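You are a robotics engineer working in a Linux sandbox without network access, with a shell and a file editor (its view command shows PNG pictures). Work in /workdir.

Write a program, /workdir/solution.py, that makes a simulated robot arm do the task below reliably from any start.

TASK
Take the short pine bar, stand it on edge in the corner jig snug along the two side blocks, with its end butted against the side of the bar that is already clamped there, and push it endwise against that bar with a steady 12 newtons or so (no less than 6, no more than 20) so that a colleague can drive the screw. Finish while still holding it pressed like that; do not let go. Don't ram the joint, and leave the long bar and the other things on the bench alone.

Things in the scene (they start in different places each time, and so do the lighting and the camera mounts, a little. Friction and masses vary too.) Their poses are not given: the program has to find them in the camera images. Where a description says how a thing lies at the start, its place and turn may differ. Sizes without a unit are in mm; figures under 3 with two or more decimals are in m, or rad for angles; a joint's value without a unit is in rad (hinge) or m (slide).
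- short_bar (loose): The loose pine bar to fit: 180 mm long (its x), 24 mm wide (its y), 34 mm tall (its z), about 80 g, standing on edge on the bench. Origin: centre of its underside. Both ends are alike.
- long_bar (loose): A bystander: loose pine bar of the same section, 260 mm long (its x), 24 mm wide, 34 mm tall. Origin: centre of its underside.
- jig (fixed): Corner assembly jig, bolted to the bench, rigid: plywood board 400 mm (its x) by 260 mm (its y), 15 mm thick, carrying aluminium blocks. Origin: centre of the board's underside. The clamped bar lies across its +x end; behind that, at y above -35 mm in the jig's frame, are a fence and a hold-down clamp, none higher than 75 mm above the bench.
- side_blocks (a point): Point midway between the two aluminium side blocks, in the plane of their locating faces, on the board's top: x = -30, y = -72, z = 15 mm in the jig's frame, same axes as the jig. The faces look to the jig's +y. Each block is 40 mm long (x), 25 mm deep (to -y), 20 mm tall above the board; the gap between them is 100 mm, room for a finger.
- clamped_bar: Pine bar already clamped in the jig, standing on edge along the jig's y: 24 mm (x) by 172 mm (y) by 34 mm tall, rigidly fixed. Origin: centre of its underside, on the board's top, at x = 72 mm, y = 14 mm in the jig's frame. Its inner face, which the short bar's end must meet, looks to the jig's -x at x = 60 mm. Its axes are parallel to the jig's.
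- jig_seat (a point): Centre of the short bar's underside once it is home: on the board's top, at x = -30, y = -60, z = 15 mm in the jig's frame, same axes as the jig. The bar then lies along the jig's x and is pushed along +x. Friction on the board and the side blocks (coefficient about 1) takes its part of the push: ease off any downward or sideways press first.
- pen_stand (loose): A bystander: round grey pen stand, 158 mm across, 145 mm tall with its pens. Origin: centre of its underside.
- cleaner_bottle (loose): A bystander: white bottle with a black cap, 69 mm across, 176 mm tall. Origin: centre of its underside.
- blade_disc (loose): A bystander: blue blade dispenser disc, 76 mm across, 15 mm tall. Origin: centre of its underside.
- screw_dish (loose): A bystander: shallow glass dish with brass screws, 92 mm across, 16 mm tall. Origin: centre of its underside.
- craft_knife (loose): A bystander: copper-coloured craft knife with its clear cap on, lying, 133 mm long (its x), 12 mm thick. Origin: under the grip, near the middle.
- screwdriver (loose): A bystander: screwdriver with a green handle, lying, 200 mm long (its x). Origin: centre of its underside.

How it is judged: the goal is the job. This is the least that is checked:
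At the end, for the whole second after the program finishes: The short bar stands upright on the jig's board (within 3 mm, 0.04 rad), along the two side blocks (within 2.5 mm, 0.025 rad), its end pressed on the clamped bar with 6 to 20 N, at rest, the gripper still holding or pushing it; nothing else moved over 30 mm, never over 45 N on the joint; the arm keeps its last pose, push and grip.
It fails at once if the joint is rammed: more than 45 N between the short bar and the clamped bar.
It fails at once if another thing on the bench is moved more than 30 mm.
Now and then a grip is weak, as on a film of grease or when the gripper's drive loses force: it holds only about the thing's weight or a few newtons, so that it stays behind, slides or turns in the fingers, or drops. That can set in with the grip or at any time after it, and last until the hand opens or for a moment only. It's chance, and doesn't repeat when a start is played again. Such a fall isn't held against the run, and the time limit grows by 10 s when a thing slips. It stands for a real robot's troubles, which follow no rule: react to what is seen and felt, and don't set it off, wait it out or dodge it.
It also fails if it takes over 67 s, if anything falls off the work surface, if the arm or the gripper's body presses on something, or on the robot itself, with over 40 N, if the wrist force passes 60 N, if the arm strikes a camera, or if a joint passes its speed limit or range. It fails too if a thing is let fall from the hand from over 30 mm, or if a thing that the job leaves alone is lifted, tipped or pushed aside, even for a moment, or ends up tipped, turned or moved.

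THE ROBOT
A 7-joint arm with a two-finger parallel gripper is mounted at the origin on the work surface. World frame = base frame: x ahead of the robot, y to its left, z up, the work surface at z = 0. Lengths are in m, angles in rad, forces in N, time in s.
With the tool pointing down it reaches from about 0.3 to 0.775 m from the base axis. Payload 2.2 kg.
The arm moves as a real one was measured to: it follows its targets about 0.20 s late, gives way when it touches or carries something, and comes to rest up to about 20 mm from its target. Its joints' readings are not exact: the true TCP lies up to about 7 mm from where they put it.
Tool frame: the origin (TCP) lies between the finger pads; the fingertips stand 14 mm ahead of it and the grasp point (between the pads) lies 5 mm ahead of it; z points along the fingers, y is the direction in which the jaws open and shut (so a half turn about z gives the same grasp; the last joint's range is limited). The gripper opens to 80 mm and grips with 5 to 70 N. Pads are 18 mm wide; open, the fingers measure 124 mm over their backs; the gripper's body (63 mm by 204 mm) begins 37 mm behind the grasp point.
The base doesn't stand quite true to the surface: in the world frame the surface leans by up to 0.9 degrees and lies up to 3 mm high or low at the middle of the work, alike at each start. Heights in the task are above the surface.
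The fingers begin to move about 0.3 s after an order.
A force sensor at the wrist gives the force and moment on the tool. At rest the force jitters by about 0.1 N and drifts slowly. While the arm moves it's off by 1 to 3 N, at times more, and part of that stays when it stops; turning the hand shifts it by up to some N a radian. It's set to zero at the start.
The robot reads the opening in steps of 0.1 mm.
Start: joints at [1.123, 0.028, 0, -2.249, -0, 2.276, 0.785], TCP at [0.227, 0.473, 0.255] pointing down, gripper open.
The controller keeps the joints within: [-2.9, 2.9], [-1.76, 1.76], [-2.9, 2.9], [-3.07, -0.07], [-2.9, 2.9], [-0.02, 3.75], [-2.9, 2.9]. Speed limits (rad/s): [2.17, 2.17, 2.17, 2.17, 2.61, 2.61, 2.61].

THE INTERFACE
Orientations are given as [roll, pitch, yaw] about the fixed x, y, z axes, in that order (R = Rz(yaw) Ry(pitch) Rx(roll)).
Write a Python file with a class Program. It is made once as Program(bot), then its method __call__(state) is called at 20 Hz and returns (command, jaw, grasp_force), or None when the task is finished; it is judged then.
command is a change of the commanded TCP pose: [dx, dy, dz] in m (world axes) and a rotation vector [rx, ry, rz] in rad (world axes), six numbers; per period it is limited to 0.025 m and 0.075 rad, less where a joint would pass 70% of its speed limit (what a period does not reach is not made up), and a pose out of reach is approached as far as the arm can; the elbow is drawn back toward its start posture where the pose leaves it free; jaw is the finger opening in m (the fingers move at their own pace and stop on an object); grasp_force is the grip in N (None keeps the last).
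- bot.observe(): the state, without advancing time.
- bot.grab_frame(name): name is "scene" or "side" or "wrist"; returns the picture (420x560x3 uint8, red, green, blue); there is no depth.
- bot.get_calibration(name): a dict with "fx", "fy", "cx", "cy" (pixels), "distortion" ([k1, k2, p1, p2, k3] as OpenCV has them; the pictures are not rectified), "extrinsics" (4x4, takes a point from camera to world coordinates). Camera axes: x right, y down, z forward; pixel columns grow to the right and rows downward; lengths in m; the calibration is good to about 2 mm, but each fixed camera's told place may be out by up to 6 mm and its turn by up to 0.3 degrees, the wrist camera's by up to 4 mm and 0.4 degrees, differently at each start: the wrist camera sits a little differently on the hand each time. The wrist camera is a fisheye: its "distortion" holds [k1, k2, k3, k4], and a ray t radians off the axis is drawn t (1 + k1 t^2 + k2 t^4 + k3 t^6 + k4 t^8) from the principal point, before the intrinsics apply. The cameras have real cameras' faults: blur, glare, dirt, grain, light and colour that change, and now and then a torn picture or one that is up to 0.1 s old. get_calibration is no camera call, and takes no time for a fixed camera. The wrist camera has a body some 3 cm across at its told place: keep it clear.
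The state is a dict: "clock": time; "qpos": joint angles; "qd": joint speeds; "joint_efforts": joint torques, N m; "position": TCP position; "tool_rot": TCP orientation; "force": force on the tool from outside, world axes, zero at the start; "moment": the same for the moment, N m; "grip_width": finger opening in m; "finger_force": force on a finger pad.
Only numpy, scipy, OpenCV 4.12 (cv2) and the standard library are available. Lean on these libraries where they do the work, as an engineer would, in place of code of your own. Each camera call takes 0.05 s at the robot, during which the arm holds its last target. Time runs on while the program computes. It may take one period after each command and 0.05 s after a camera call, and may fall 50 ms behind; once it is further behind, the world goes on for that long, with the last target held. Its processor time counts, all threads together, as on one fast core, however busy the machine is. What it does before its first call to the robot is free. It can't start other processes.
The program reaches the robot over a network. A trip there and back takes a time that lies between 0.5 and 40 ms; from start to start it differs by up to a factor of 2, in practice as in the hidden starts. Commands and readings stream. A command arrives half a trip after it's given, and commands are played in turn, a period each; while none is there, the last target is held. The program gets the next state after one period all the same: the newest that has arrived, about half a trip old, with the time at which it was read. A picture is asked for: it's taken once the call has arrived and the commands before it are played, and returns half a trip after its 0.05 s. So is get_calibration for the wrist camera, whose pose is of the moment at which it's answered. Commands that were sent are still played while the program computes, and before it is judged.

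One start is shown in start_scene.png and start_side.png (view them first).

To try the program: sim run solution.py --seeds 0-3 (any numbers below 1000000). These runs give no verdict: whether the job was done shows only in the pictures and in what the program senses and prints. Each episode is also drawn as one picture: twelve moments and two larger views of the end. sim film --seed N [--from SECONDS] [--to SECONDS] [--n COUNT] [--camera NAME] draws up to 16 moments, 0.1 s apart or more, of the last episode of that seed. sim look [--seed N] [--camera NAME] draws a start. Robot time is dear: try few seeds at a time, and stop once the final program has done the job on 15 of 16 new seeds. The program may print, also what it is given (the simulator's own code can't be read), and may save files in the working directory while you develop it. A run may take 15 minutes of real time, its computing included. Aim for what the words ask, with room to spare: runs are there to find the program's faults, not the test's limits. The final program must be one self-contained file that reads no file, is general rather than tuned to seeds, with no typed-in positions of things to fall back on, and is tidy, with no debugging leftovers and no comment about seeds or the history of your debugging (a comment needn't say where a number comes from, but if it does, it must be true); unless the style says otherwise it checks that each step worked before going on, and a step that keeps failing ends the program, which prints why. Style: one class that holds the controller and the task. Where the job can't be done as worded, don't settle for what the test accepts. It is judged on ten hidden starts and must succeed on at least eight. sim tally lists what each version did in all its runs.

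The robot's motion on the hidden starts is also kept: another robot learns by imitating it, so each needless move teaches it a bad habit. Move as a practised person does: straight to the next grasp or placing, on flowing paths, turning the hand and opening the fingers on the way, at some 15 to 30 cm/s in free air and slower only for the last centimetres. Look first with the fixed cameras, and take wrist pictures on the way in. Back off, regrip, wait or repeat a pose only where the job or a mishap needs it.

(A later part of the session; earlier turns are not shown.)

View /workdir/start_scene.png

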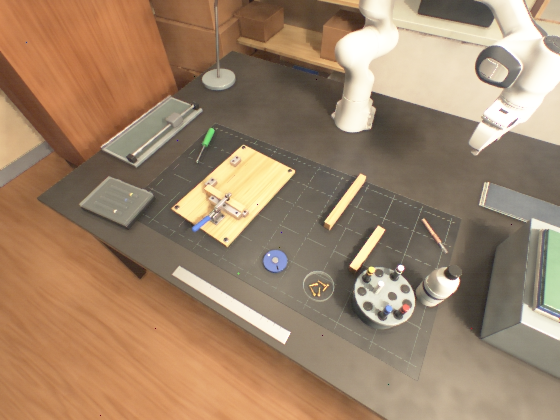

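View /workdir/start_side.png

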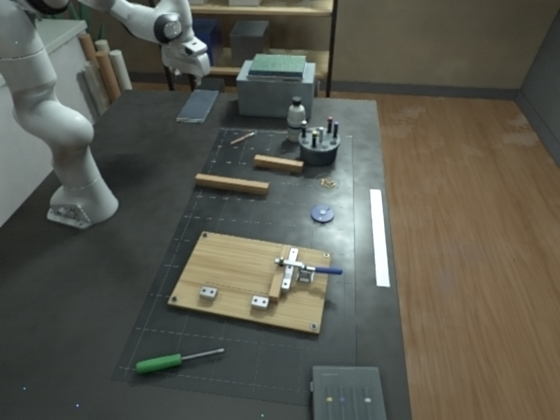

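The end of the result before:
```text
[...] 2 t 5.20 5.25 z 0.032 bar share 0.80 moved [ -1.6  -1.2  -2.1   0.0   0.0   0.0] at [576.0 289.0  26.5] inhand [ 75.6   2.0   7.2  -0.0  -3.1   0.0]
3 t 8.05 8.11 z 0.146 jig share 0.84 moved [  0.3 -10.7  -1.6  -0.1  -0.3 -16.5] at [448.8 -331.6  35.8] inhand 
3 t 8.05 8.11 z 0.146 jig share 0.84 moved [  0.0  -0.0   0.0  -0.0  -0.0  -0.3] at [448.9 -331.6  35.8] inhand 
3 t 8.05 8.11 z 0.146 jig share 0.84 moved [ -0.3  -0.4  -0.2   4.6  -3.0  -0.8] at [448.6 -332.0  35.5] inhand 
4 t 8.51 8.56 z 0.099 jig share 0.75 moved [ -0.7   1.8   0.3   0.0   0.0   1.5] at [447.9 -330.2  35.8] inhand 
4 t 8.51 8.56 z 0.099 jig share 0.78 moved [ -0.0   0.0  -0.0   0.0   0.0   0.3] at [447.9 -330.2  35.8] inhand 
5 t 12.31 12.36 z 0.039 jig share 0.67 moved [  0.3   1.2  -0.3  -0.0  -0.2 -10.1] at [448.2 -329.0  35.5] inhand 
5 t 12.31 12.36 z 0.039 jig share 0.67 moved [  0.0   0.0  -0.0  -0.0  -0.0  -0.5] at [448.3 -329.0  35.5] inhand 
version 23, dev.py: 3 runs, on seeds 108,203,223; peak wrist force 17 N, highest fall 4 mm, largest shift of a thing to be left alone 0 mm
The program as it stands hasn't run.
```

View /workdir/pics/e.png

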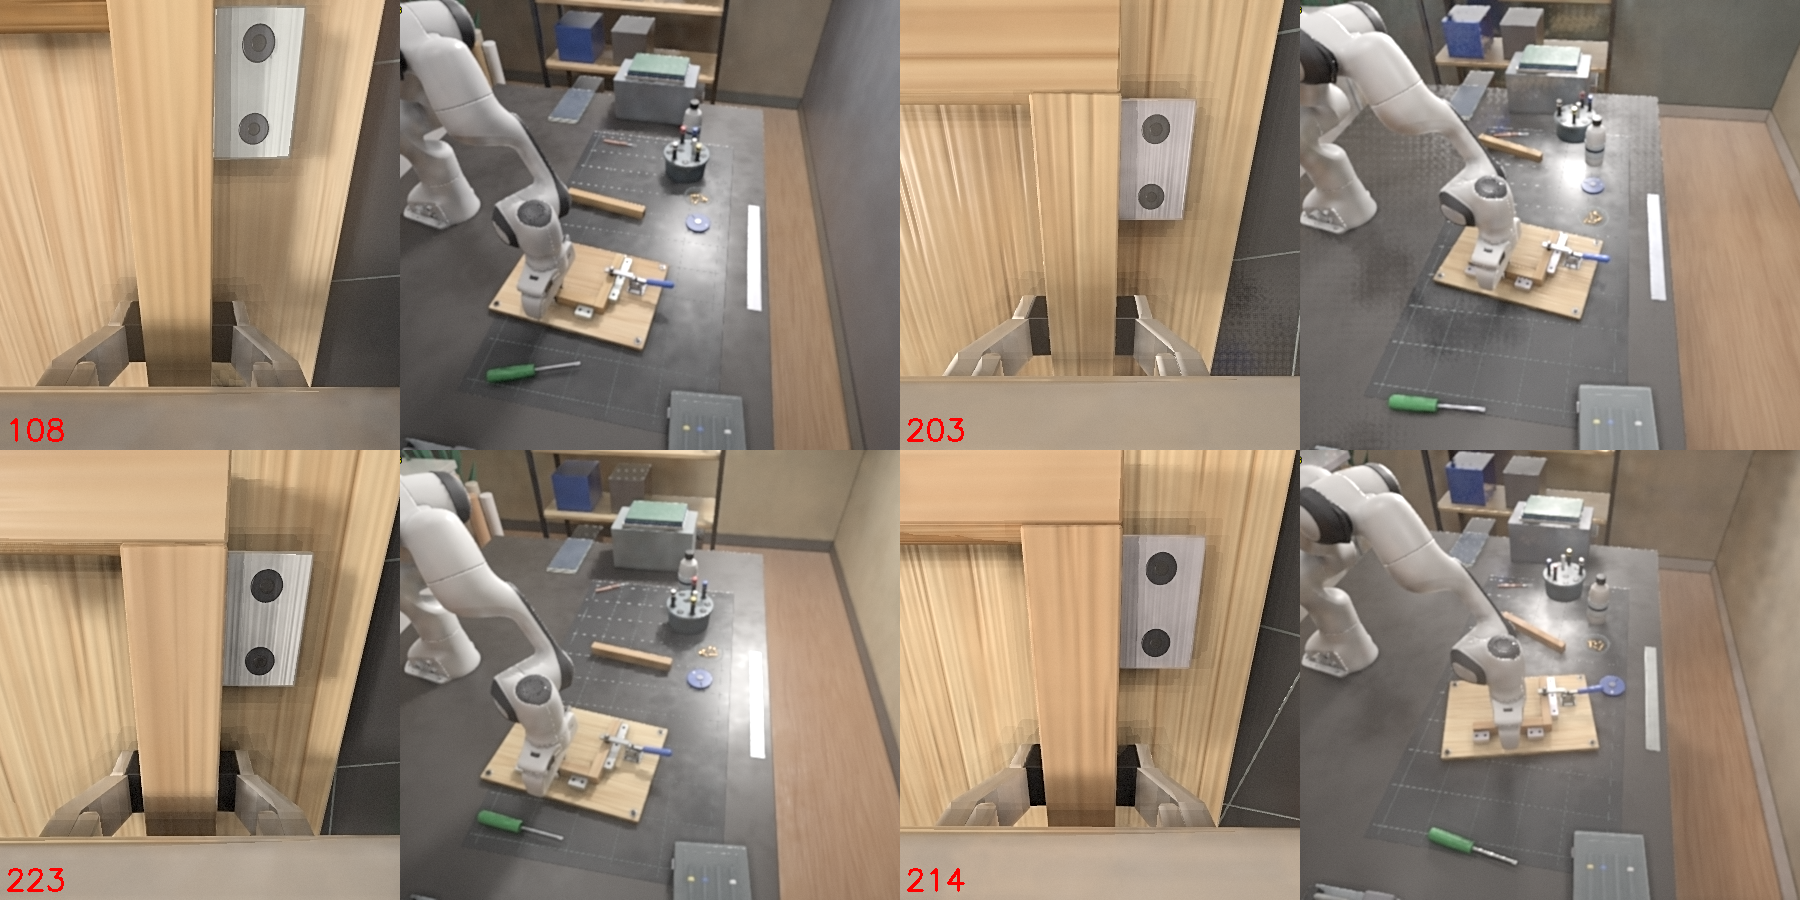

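```bash
cd /workdir && sed -n 14,72p solution.py; sed -n 128,262p solution.py; sed -n '/# ---.* where things are/,/def timing/p' solution.py; sed -n '/def find_tall_things/,$p' solution.py; python3 - <<'P'
import re,ast
s=open('/workdir/solution.py').read()
for n in re.findall(r'def (\w+)',s)+re.findall(r'\b[A-Z][A-Z_]{2,}\b',s):
    if len(re.findall(r'\b'+n+r'\b',s))<2: print('unused',n)
print(len(s.splitlines()))
P
```

```text

# Shapes are boxes (low corner, high corner) in their own frames; bars are centred on theirs.
BAR_W, BAR_H = 0.024, 0.034
SHORT_BAR = [((-0.090, -0.012, -0.017), (0.090, 0.012, 0.017))]
FALLEN_BAR = [((-0.090, -0.017, -0.012), (0.090, 0.017, 0.012))]
LONG_BAR = [((-0.130, -0.012, -0.017), (0.130, 0.012, 0.017))]
BOARD = ((-0.200, -0.130, 0.0), (0.200, 0.130, 0.015))
BLOCKS = [((-0.120, -0.097, 0.015), (-0.080, -0.072, 0.035)),
          ((0.020, -0.097, 0.015), (0.060, -0.072, 0.035))]
CLAMPED_BAR = ((0.060, -0.072, 0.015), (0.084, 0.100, 0.049))
CLAMP = ((0.084, -0.035, 0.015), (0.200, 0.100, 0.075))
JIG = [BOARD, *BLOCKS, CLAMPED_BAR]
# Round things are cylinders (radius, height): the stand and its pens, the bottle and its cap.
STAND_R, STAND_RIM, BOTTLE_R = 0.079, 0.075, 0.0345
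STAND = [(STAND_R, STAND_RIM), (0.070, 0.145)]
BOTTLE = [(BOTTLE_R, 0.140), (0.018, 0.176)]

# The overhead map covers the bench within the arm's reach.
CELL = 0.004
MAP_X = np.arange(0.12, 0.92, CELL)
MAP_Y = np.arange(-0.64, 0.68, CELL)

# The hand, in the tool frame.
HAND_BODY = ((-0.032, -0.102, -0.130), (0.032, 0.102, -0.032))
PALM = ((-0.032, -0.102, -0.060), (0.032, 0.102, -0.044))
HAND_CAMERA = ((0.032, -0.012, -0.110), (0.090, 0.028, -0.062))
WRIST = ((-0.045, -0.045, -0.200), (0.045, 0.045, -0.105))
FINGER_TIP = 0.014
# A finger's thickness and how far ahead it is that thick; more is blanked out of the pictures.
FINGER = [(0.012, FINGER_TIP), (0.017, 0.002), (0.022, -0.012)]
FINGER_BLANK = [(0.012, FINGER_TIP), (0.022, 0.002), (0.034, -0.016)]
SENSOR = (0, 0, -0.206)
PICTURE_AGE = 0.05

# The arm: link table (a, d, alpha), then its springs, joint friction, speed limits and lag.
LINKS = [(0, 0.333, 0), (0, 0, -np.pi / 2), (0, 0.316, np.pi / 2), (0.0825, 0, np.pi / 2),
         (-0.0825, 0.384, -np.pi / 2), (0, 0, np.pi / 2), (0.088, 0, np.pi / 2)]
TOOL_SPRINGS = np.diag([340.0, 340, 340, 9, 9, 9])
JOINT_SPRINGS = np.diag([42.0, 38, 47, 24, 38, 27, 13])
JOINT_FRICTION = np.array([0.6, 0.9, 0.45, 0.7, 0.4, 0.5, 0.28])
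JOINT_SPEEDS = np.array([2.17, 2.17, 2.17, 2.17, 2.61, 2.61, 2.61])
LAG = 0.115
PERIOD = 0.05

SPEED, TURN_RATE, ACCELERATION = 0.28, 1.2, 0.6
OPENING, GRIP = 0.050, 50.0
# Grasps: offset along the bar, backward lean of the hand, twist given to the bar by the closing fingers.
# Up to IN_GAP a finger fits between the side blocks; the others are for a bar that stands close by something.
GRASPS = ([(offset, 0, 0) for offset in (0.005, -0.007, 0.020, -0.020, 0.040, -0.040, 0.058, -0.058, 0.075)]
          + list(itertools.product([-0.075], (0, 0.4, 0.8), (0, 0.14, -0.14, 0.28, -0.28))))
IN_GAP = 0.030
DRAW = 0.130
# 12 N for the joint, and 2 N for the friction on the board and the blocks.
PUSH = 14.0
# The surface's height and lean as the arm's readings have them, measured by touch and wrist camera.
SURFACE = np.array([0, 0, 0.004, -0.021, 0.006, 0])
SEAT = np.array([-0.030, -0.060, 0.015 + BAR_H / 2])
# A bar that seems higher than this above its seat is not taken to stand on the board.
ON_BOARD = 0.011
        if self.held is None or not self.holding():
            return [self.find_again, self.pick, self.carry, self.seat]
        if self.by_seat(ON_BOARD):
            return [self.regrip_by_seat, self.seat]
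        if self.by_seat(0.045):
            return [self.step_aside, self.seat]
        if self.just_lifted():
            return [self.put_back, self.carry, self.seat]
        return [self.ease_off, self.carry, self.seat]

    def survey(self):
        """Find everything with the fixed cameras."""
        self.wrist_lens = self.bot.get_calibration("wrist")
        self.wrist_mount = np.linalg.inv(self.hand) @ self.wrist_lens["extrinsics"]
        for needed in (0.7, 0.6, 0.5):
            views = self.fixed_views()
            # Glare can wash the colour out of either camera's picture.
            for view in views:
                jig, jig_share = self.find_jig(views, self.wood_map(view, BOARD[1][2]))
                wood = self.wood_map(view, 0.7 * BAR_H) * (1 - self.map_footprint(BOARD, jig, 0.008))
                self.long_bar, long_share = self.find_bar(views, wood, LONG_BAR, self.long_templates)
                wood *= 1 - self.map_footprint(LONG_BAR[0], self.long_bar, 0.012)
                bar, bar_share = self.find_bar(views, wood, SHORT_BAR, self.short_templates)
                if min(jig_share, long_share, bar_share) > needed:
                    self.first_views, self.first_jig = views, jig
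                    self.jig, self.bar = self.nudged(jig, SURFACE), self.nudged(bar, SURFACE)
                    self.tall_things = self.find_tall_things(views[0])
                    return
        raise Failure("the fixed cameras do not show the jig and both bars")

    def pick(self):
        """Go to the bar, looking at it on the way down, and grip it."""
        self.jaw = OPENING
        self.bar, grasp, route = self.plan_pick()
        expected, sightings = self.bar, []

        def look(last):
            spans = (0.012, 0.005, 0.004, 0, 0, 0.025) if self.bar_seen else (0.020, 0.018, 0.012, 0, 0, 0.08)
            bar, share = self.fit(self.wrist_view()[0], self.shape, self.bar, self.free(*spans, self.bar), 0.012)
            if share > 0.6:
                sightings.append(bar)
                # On the way down, a stale picture makes the bar seem lower than it is.
                self.bar = [T for T in sightings if T[2, 3] > sightings[0][2, 3] - 0.003][-1]
            if last and not (sightings or self.bar_seen):
                raise Mishap("the wrist camera does not show the bar where it was expected")
            return self.grasp(self.bar, *grasp)

        yield from self.follow(route, look, (0.105, 0.078))
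        if self.taken_at is None:
            # The fixed cameras are out by as much for the bar's neighbours as for the bar.
            error = self.between(expected, self.bar) * (1, 1, 0, 0, 0, 0)
            self.long_bar = self.nudged(self.long_bar, error)
            self.tall_things = [(centre + error[:2], *size) for centre, *size in self.tall_things]
        yield from self.close()
        self.bar = self.twisted(self.bar, *grasp)
        if self.holding(BAR_H):
            yield from self.stand_up()
        self.take_hold()
        if grasp[1]:
            yield from self.draw_out()

    def draw_out(self):
        """The wrist cannot keep a leaning hand as far as the jig: draw the bar into the open and pick it up anew."""
        goal = self.nudged(self.reference, np.r_[-DRAW * self.bar[:3, 0], 0, 0, 0])
        corners = [T[:3, 3] + (0, 0, 0.010) for T in (self.reference, goal)]
        yield from self.follow(self.route(corners, self.reference, goal), speed=0.1)
        yield from self.wait(lambda: self.arrived(0.004), 1.0)
        yield from self.release()
        yield from self.find_again()
        # Near its joints' limits the arm drops parts of commands.
        self.start_servo()
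        yield from self.pick()

    def carry(self):
        """Bring the bar to just above the board, looking at the jig on the way down."""
        route = self.plan_carry()
        heights = (0.054,) if self.over_board() else (0.100, 0.054)

        def look(last):
            self.see_jig(*self.wrist_view(), from_above=not last)
            if last and not self.jig_seen:
                raise Mishap("the wrist camera does not show the jig where it was expected")
            return self.over_seat()

        start = self.hand[2, 3]
        to_measure = not self.over_board()
        for command in self.follow(route, look, heights, end_speed=0.03):
            yield command
            if not self.holding():
                raise Mishap("the bar has slipped out of the hand")
            if self.grip_weak() and self.just_lifted() and not self.by_seat(0.045):
                raise Mishap("the grip is weak")
            if to_measure and self.hand[2, 3] > start + 0.004:
                self.see_held()
                to_measure = False
            wrenches = self.wrenches(8)
            self.zero = np.median(wrenches[:-2], axis=0)
            descending = self.reference[2, 3] < self.hand[2, 3] - 0.002
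            if descending and self.by_seat(0.060) and wrenches[-2:, 2].min() - self.zero[2] > 3.5:
                self.anchor()
                return

    def seat(self):
        """Feel the bar home and press it on the clamped bar."""
        calm = deque(maxlen=8)

        def lies_along(force, moment):
            return -force[1] > 4.5 and abs(moment[2]) < 0.045 * -force[1] and self.travel()[1] < 0.0005

        def pressed(force, _):
            calm.append(abs(force[0] - PUSH) < 1.5 and np.abs(force[1:]).sum() < 4.5 and self.travel().max() < 0.0005)
            return sum(calm) == calm.maxlen

        if self.held_by_end():
            yield from self.change_grip()
        yield from self.set_down()
        if self.off_seat()[2] > ON_BOARD:
            raise Mishap("the bar has come to stand too high")
        yield from self.feel(lies_along, "the bar does not come to lie along the blocks", y=-7.0, z=-1.5, yaw=True)
        yield from self.feel(pressed, "the push does not become steady", x=PUSH, y=-1.5, z=-1.5)
        along, aside, up = self.off_seat()
        if along < -0.009 or aside > 0.009 or up > ON_BOARD + 0.002:
            raise Mishap("the bar has stopped short of the corner")
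        print(f"The bar is home, pressed with {self.contact()[0, 0]:.1f} N.")

    def change_grip(self):
        """Stand a bar that is held by its end on the board, take it by its middle and bring it to the corner."""
        yield from self.set_down()
        yield from self.regrip_by_seat()
        self.see_jig(*self.wrist_view(), from_above=False)
        yield from self.follow(self.route([], self.reference, self.over_seat(0.003)), speed=0.08)

    def set_down(self):
        """Lower the bar until it bears along its length."""
        def stands(force, moment):
    # ------------------------------------------------------------ where things are

    def grasp(self, bar, offset=GRASPS[0][0], lean=0.0, twist=0.0):
        """Hand pose that takes the bar across its width, fingertips 8 mm off its base."""
        height = self.shape[0][0][2] + 0.008 + FINGER_TIP * np.cos(lean) + 0.010 * np.sin(lean)
        return bar @ self.pose((offset, 0, height), roll=np.pi, pitch=-lean, yaw=twist)

    def twisted(self, bar, offset, _lean, twist):
        """The bar's pose once the fingers have closed on it."""
        return bar @ self.pose((offset, 0, 0), yaw=twist) @ self.pose((-offset, 0, 0))

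    def held_by_end(self):
        return abs(np.linalg.inv(self.held)[0, 3]) > IN_GAP

    def over_seat(self, height=0.007):
        """Hand pose that holds the bar short of the clamped bar, off the blocks and above the board."""
        margins = (-0.028, 0.036) if self.held_by_end() else (-0.007, 0.007) if self.jig_seen else (-0.012, 0.004)
        return self.jig @ self.pose(SEAT + (*margins, height)) @ np.linalg.inv(self.held)

    def off_seat(self):
        """How far the held bar is from home, along the jig's axes."""
        return (np.linalg.inv(self.jig) @ self.hand @ self.held)[:3, 3] - SEAT

    def by_seat(self, height):
        along, aside, up = self.off_seat()
        return -0.05 < along < 0.03 and -0.03 < aside < 0.06 and up < height

    def over_board(self):
        return (np.abs((np.linalg.inv(self.jig) @ self.hand)[:2, 3]) < BOARD[1][:2]).all()

    def arrived(self, tolerance):
        return np.linalg.norm(self.between(self.hand, self.reference)[:2]) < tolerance

    def just_lifted(self):
        return np.linalg.norm(self.between(self.taken_at, self.hand)[:3]) < 0.025

    def holding(self, width=BAR_W):
        return abs(self.state["grip_width"] - width) < 0.004

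    def grip_weak(self):
        return all(state["finger_force"] < 0.3 * GRIP for state, _ in list(self.history)[-2:])

    # ------------------------------------------------------------------ planning

    def route(self, corners, start, goal, turn=(0.0, 0.0)):
        """Poses along a line with rounded corners; the hand turns between turn[0] and turn[1] from its ends."""
        points = np.array([start[:3, 3], *corners, goal[:3, 3]])
        line = [points[:1]]
        u = np.linspace(0, 1, 24)[:, None]
        for a, b, c in zip(points, points[1:], points[2:]):
            enter, leave = (b + (p - b) * min(0.5, 0.12 / (np.linalg.norm(p - b) + 1e-9)) for p in (a, c))
            line.append((1 - u) ** 2 * enter + 2 * u * (1 - u) * b + u ** 2 * leave)
        line = np.vstack([*line, points[-1:]])
        run = np.r_[0, np.cumsum(np.linalg.norm(np.diff(line, axis=0), axis=1))]
        s = np.linspace(0, run[-1], max(int(run[-1] / 0.004), 20))
        first, last = min(turn[0], 0.3 * s[-1]), max(s[-1] - turn[1], 0.7 * s[-1])
        share = np.clip((s - first) / (last - first), 0, 1)
        share = (share + share ** 2 * (3 - 2 * share)) / 2
        poses = np.tile(np.eye(4), (len(s), 1, 1))
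        poses[:, :3, 3] = np.array([np.interp(s, run, c) for c in line.T]).T
        turns = Rotation.from_rotvec(share[:, None] * self.between(start, goal)[3:])
        poses[:, :3, :3] = turns.as_matrix() @ start[:3, :3]
        return poses

    @staticmethod
    def fingers(width, profile=FINGER):
        """Boxes round the two fingers, at that opening."""
        inner = width / 2 + 0.001
        return [((-0.011, y, -0.046), (0.011, y + back, reach))
                for back, reach in profile for y in (inner, -inner - back)]

    def hand_points(self, width):
        return self.undersides([HAND_BODY, HAND_CAMERA, WRIST, *self.fingers(width)], 1)

    @staticmethod
    def undersides(boxes, side):
        """Points over the boxes' low (0) or high (1) faces."""
        return np.array([(x, y, box[side][2]) for box in boxes
                         for x, y in itertools.product(*(np.linspace(a, b, int((b - a) / 0.03) + 2)
                                                         for a, b in zip(box[0][:2], box[1][:2])))])

    def clearance(self, poses, points, jig_parts=()):
        """For each pose, the least gap from points in its frame to a bystander or a jig part; negative inside."""
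        world = points @ poses[:, :3, :3].transpose(0, 2, 1) + poses[:, None, :3, 3]
        # Tall things get 6 mm more: the hand passes them while it is still moving fast.
        gaps = [np.maximum(np.linalg.norm(world[..., :2] - centre, axis=-1) - radius, world[..., 2] - height) - 0.006
                for centre, radius, height in self.tall_things]
        for frame, (lo, hi) in [(self.long_bar, LONG_BAR[0])] + [(self.jig, box) for box in jig_parts]:
            local = self.apply(np.linalg.inv(frame), world)
            gaps.append(np.maximum(lo - local, local - hi).max(axis=-1))
        return np.min(gaps, axis=(0, 2))

    @staticmethod
    def tightness(gap):
        """The cost of passing something by that gap, in radians of turning."""
        return 800 * max(0.012 - gap, 0)

    def plan_pick(self):
        """The bar's pose (either end ahead), the grasp and the way there: little turning, no grazing."""
        points, bar_points = self.hand_points(OPENING), self.undersides(self.shape, 0)
        grasps = []
        for bar, grasp in itertools.product((self.bar, self.bar @ self.pose(yaw=np.pi)), GRASPS):
            offset, lean, twist = grasp
            if self.shape is FALLEN_BAR and lean + abs(twist):
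                continue
            goal = self.grasp(bar, *grasp)
            turn = (self.yaw_of(goal) - self.yaw_of(self.reference) + np.pi) % (2 * np.pi) - np.pi
            turn_back = abs(self.yaw_of(self.reference) + turn - self.yaw_of(self.jig))
            swing = np.arctan2(goal[1, 3], goal[0, 3]) - np.arctan2(self.hand[1, 3], self.hand[0, 3])
            last_joint = self.state["qpos"][6] + swing - turn
            cost = (abs(turn) + 1.3 * turn_back + 100 * (abs(last_joint) > 2.7 or turn_back > 3.0)
                    + 30 * abs(offset - GRASPS[0][0]) + 3 * (abs(offset) > IN_GAP) + 8 * lean + 6 * abs(twist))
            twisted = self.twisted(bar, *grasp)
            drawn = np.linspace(0, DRAW, 4) if lean else [0]
            hands = np.array([self.nudged(goal, np.r_[-d * twisted[:3, 0], 0, 0, 0]) for d in drawn])
            gap = self.clearance(hands, points, (CLAMP, *JIG[1:])).min()
            if twist:
                gap = min(gap, self.clearance(twisted[None], bar_points, JIG[1:])[0])
            grasps.append((cost, gap, bar, grasp, goal))
        options = []
        for cost, gap, bar, grasp, goal in sorted(grasps, key=lambda g: g[0] + self.tightness(g[1]))[:4]:
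            for height in (0.14, 0.20):
                route = self.route([goal[:3, 3] + (0, 0, height)], self.reference, goal, (0.0, 0.11))
                room = self.clearance(route[::-3], points).min()
                if room > -0.004:
                    options.append((cost + 5 * height + self.tightness(min(gap, room)), bar, grasp, route))
        if not options:
            raise Failure("there is no room for the hand beside the bar")
        return min(options, key=lambda option: option[0])[1:]

    def plan_carry(self):
        """The way to the seat: the lowest arch that is clear."""
        points = np.vstack([self.hand_points(BAR_W), self.apply(self.held, self.undersides(SHORT_BAR, 0))])
        start, goal, options = self.reference, self.over_seat(), []
        for height, rise in itertools.product((0.125 if self.over_board() else 0.155, 0.190, 0.240), (0.04, 0.14)):
            route = self.route([(*start[:2, 3], height), (*goal[:2, 3], height)], start, goal, (rise, 0.07))
            gaps = self.clearance(route[::2], points, [CLAMP])
            if gaps.min() > min(0.016, gaps[0] - 0.002):
                return route
            options.append((gaps.min(), route))
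        return max(options, key=lambda option: option[0])[1]

    # ---------------------------------------------------------------- controller

    def read(self, state):
        self.state = state
        self.hand = self.pose(state["position"], *state["tool_rot"])
        self.history.append((state, self.hand))

    def wrenches(self, count):
        return np.array([np.r_[state["force"], state["moment"]] for state, _ in list(self.history)[-count:]])

    def contact(self):
        """Force that the hand exerts, and moment about the middle of the held bar, in the jig's axes."""
        force, moment = (self.zero - self.wrenches(2).mean(axis=0)).reshape(2, 3)
        lever = self.hand[:3, :3] @ ((np.zeros(3) if self.held is None else self.held[:3, 3]) - SENSOR)
        return np.array([force, moment - np.cross(lever, force)]) @ self.jig[:3, :3]

    def travel(self):
        """How far the hand has moved in the last three periods, along the jig's axes."""
        return np.abs((self.hand - self.history[-4][1])[:3, 3] @ self.jig[:3, :3])

    def joints(self):
        """The joints' axes and origins."""
        T, columns = np.eye(4), []
        for (a, d, alpha), q in zip(LINKS, self.state["qpos"]):
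            ca, sa, c, s = np.cos(alpha), np.sin(alpha), np.cos(q), np.sin(q)
            T = T @ [[c, -s, 0, a], [s * ca, c * ca, -sa, -d * sa], [s * sa, c * sa, ca, d * ca], [0, 0, 0, 1]]
            columns.append(T[:3, 2:])
        return np.array(columns).transpose(2, 0, 1)

    def jacobian(self):
        axes, origins = self.joints()
        return np.hstack([np.cross(axes, self.hand[:3, 3] - origins), axes]).T

    def obstructed(self):
        return np.linalg.norm(self.wrenches(2)[:, :3], axis=1).min() > 10

    def start_servo(self):
        """Count commands from the present pose."""
        self.reference = self.commanded = self.aimed = self.hand
        self.expected = [self.hand, self.hand]
        self.trim, self.friction, self.load = np.zeros(6), np.zeros(7), np.zeros(3)
        self.servo_clock = self.state["clock"]

    def servo(self, tracked=None):
        """The command that keeps the hand on the reference, along the directions that tracked projects on to.

        An integrator takes out the arm's sag, but does not push against an obstruction; the give of
        the wrist under load and the friction of the joints are fed forward through the arm's springs.
        """
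        if tracked is None:
            tracked = np.zeros((6, 6)) if self.obstructed() else np.eye(6)
        elapsed = min(self.state["clock"] - self.servo_clock, 0.3)
        self.servo_clock = self.state["clock"]
        error = tracked @ self.between(self.hand, self.expected[1])
        slack = np.repeat([0.0003, 0.0015], 3)
        pace = max(np.linalg.norm(self.between(*pair) * np.repeat([1, 0.25], 3))
                   for pair in (self.expected, (self.reference, self.expected[0]))) / LAG
        self.trim += 2.5 * PERIOD / (1 + (pace / 0.07) ** 2) * (error - np.clip(error, -slack, slack))
        leader = self.reference
        gain = 1 - np.exp(-elapsed / LAG)
        for i, follower in enumerate(self.expected):
            leader = self.expected[i] = self.nudged(follower, gain * self.between(follower, leader))

        J = self.jacobian()
        give = J @ np.linalg.inv(J.T @ TOOL_SPRINGS @ J + JOINT_SPRINGS)
        aimed = self.nudged(self.reference, self.trim + np.r_[0, 0, 0, give[3:] @ J[:3].T @ self.load])
        self.friction = np.clip(self.friction + np.linalg.pinv(J) @ self.between(self.aimed, aimed) / 0.003, -1, 1)
        self.aimed = aimed
        step = self.between(self.commanded, self.nudged(aimed, give @ (JOINT_FRICTION * self.friction)))
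        step /= max(1, np.linalg.norm(step[:3]) / 0.024, np.linalg.norm(step[3:]) / 0.072)
        self.commanded = self.nudged(self.commanded, step)
        return step

    def anchor(self):
        """Make the present pose the reference, without a jump in the command."""
        self.trim -= self.between(self.reference, self.hand)
        self.reference = self.hand
        self.expected = [self.hand, self.hand]

    def press(self, x=None, y=None, z=None, pitch=False, yaw=False):
        """One period of seeking the given forces along the jig's axes, yielding to moments about those named."""
        force, moment = self.contact()
        wanted = np.array([x, y, z, None, 0 if pitch else None, 0 if yaw else None], float)
        felt = ~np.isnan(wanted)
        error = np.where(felt, wanted - np.r_[force, moment], 0)
        slack, top = np.repeat([0.3, 0.05], 3), np.repeat([0.025, 0.08], 3)
        rate = np.clip((error - np.clip(error, -slack, slack)) * [0.005, 0.005, 0.005, 0, 0.12, 0.2], -top, top)
        axes = np.kron(np.eye(2), self.jig[:3, :3])
        self.trim += axes @ rate * PERIOD
        self.load += 0.4 * (self.jig[:3, :3] @ force - self.load)
        return self.servo(axes @ np.diag(~felt) @ axes.T)

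    @staticmethod
    def timing(route, speed, end_speed, gently):
    def find_tall_things(self, view):
        """Cylinders (centre, radius, height) for the pen stand and the bottle, known by their bright and dark parts."""
        known = np.zeros(view[0].shape[:2], np.float32)
        arm = self.project(view[1], np.vstack([np.zeros(3), self.joints()[1], self.hand[:3, 3]]))
        known = cv2.polylines(known, [arm.astype(np.int32)], False, np.nan, 90), view[1]
        for T, boxes in ((self.jig, [BOARD]), (self.long_bar, LONG_BAR), (self.bar, SHORT_BAR)):
            known = self.blanked(known, T, boxes)
        places = np.dstack(np.meshgrid(MAP_X, MAP_Y, indexing="ij"))[np.isfinite(self.overhead(known, STAND_RIM))]
        places = places[np.linalg.norm(places - self.bar[:2, 3], axis=1) < 0.6]

        # The stand's top has a bright rim between the bench and a ring of holes.
        stand = self.round_thing(view, places, [((0.075, a, STAND_RIM), (radius, a, STAND_RIM))
                                                for radius in (0.085, 0.059) for a in np.arange(20) * np.pi / 10])
        places = places[np.linalg.norm(places - stand, axis=1) > STAND_R + BOTTLE_R - 0.01]
        sides = [((BOTTLE_R - 0.007, a, z), (BOTTLE_R + 0.007, a, z))
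                 for a in (-np.pi / 2, np.pi / 2) for z in (0.03, 0.085, 0.11)]
        band = [((BOTTLE_R, a, z), (BOTTLE_R, a, 0.066)) for a in (-0.9, -0.3, 0.3, 0.9) for z in (0.045, 0.087)]
        cap = [((0.026, a, 0.138), (0.014, a, 0.162)) for a in np.linspace(-1.2, 1.2, 6)]
        bottle = self.round_thing(view, places, sides + band + cap)
        return [(stand, *size) for size in STAND] + [(bottle, *size) for size in BOTTLE]

    def round_thing(self, view, places, pairs):
        """The place where the first point of most pairs is brighter than the second.

        A point is a radius, an angle from the side that faces the camera, and a height.
        """
        image, cal = view
        radius, angle, height = np.array(pairs).T[..., None]
        grey = np.log(image.min(axis=2) + 20)

        def scores(places, blur):
            towards = np.arctan2(*(cal["extrinsics"][:2, 3] - places).T[::-1]) + angle
            x, y = places[:, 0] + radius * np.cos(towards), places[:, 1] + radius * np.sin(towards)
            uv = self.project(cal, np.stack(np.broadcast_arrays(x, y, height), axis=-1)).astype(np.float32)
            blurred = cv2.GaussianBlur(grey, (0, 0), blur)
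            bright, dark = (cv2.remap(blurred, points, None, cv2.INTER_LINEAR, borderMode=cv2.BORDER_REPLICATE)
                            for points in uv)
            return np.tanh((bright - dark) / 0.2).sum(axis=0)

        coarse = places[(np.round(places / CELL) % 2 == 0).all(axis=1)]
        likely = coarse[np.argsort(scores(coarse, 1.2))[-60:]]
        fine = (likely[:, None] + np.mgrid[-3:4, -3:4].reshape(2, -1).T * 0.002).reshape(-1, 2)
        return fine[scores(fine, 0.8).argmax()]
unused __init__
unused __call__
unused BORDER_CONSTANT
1087
```

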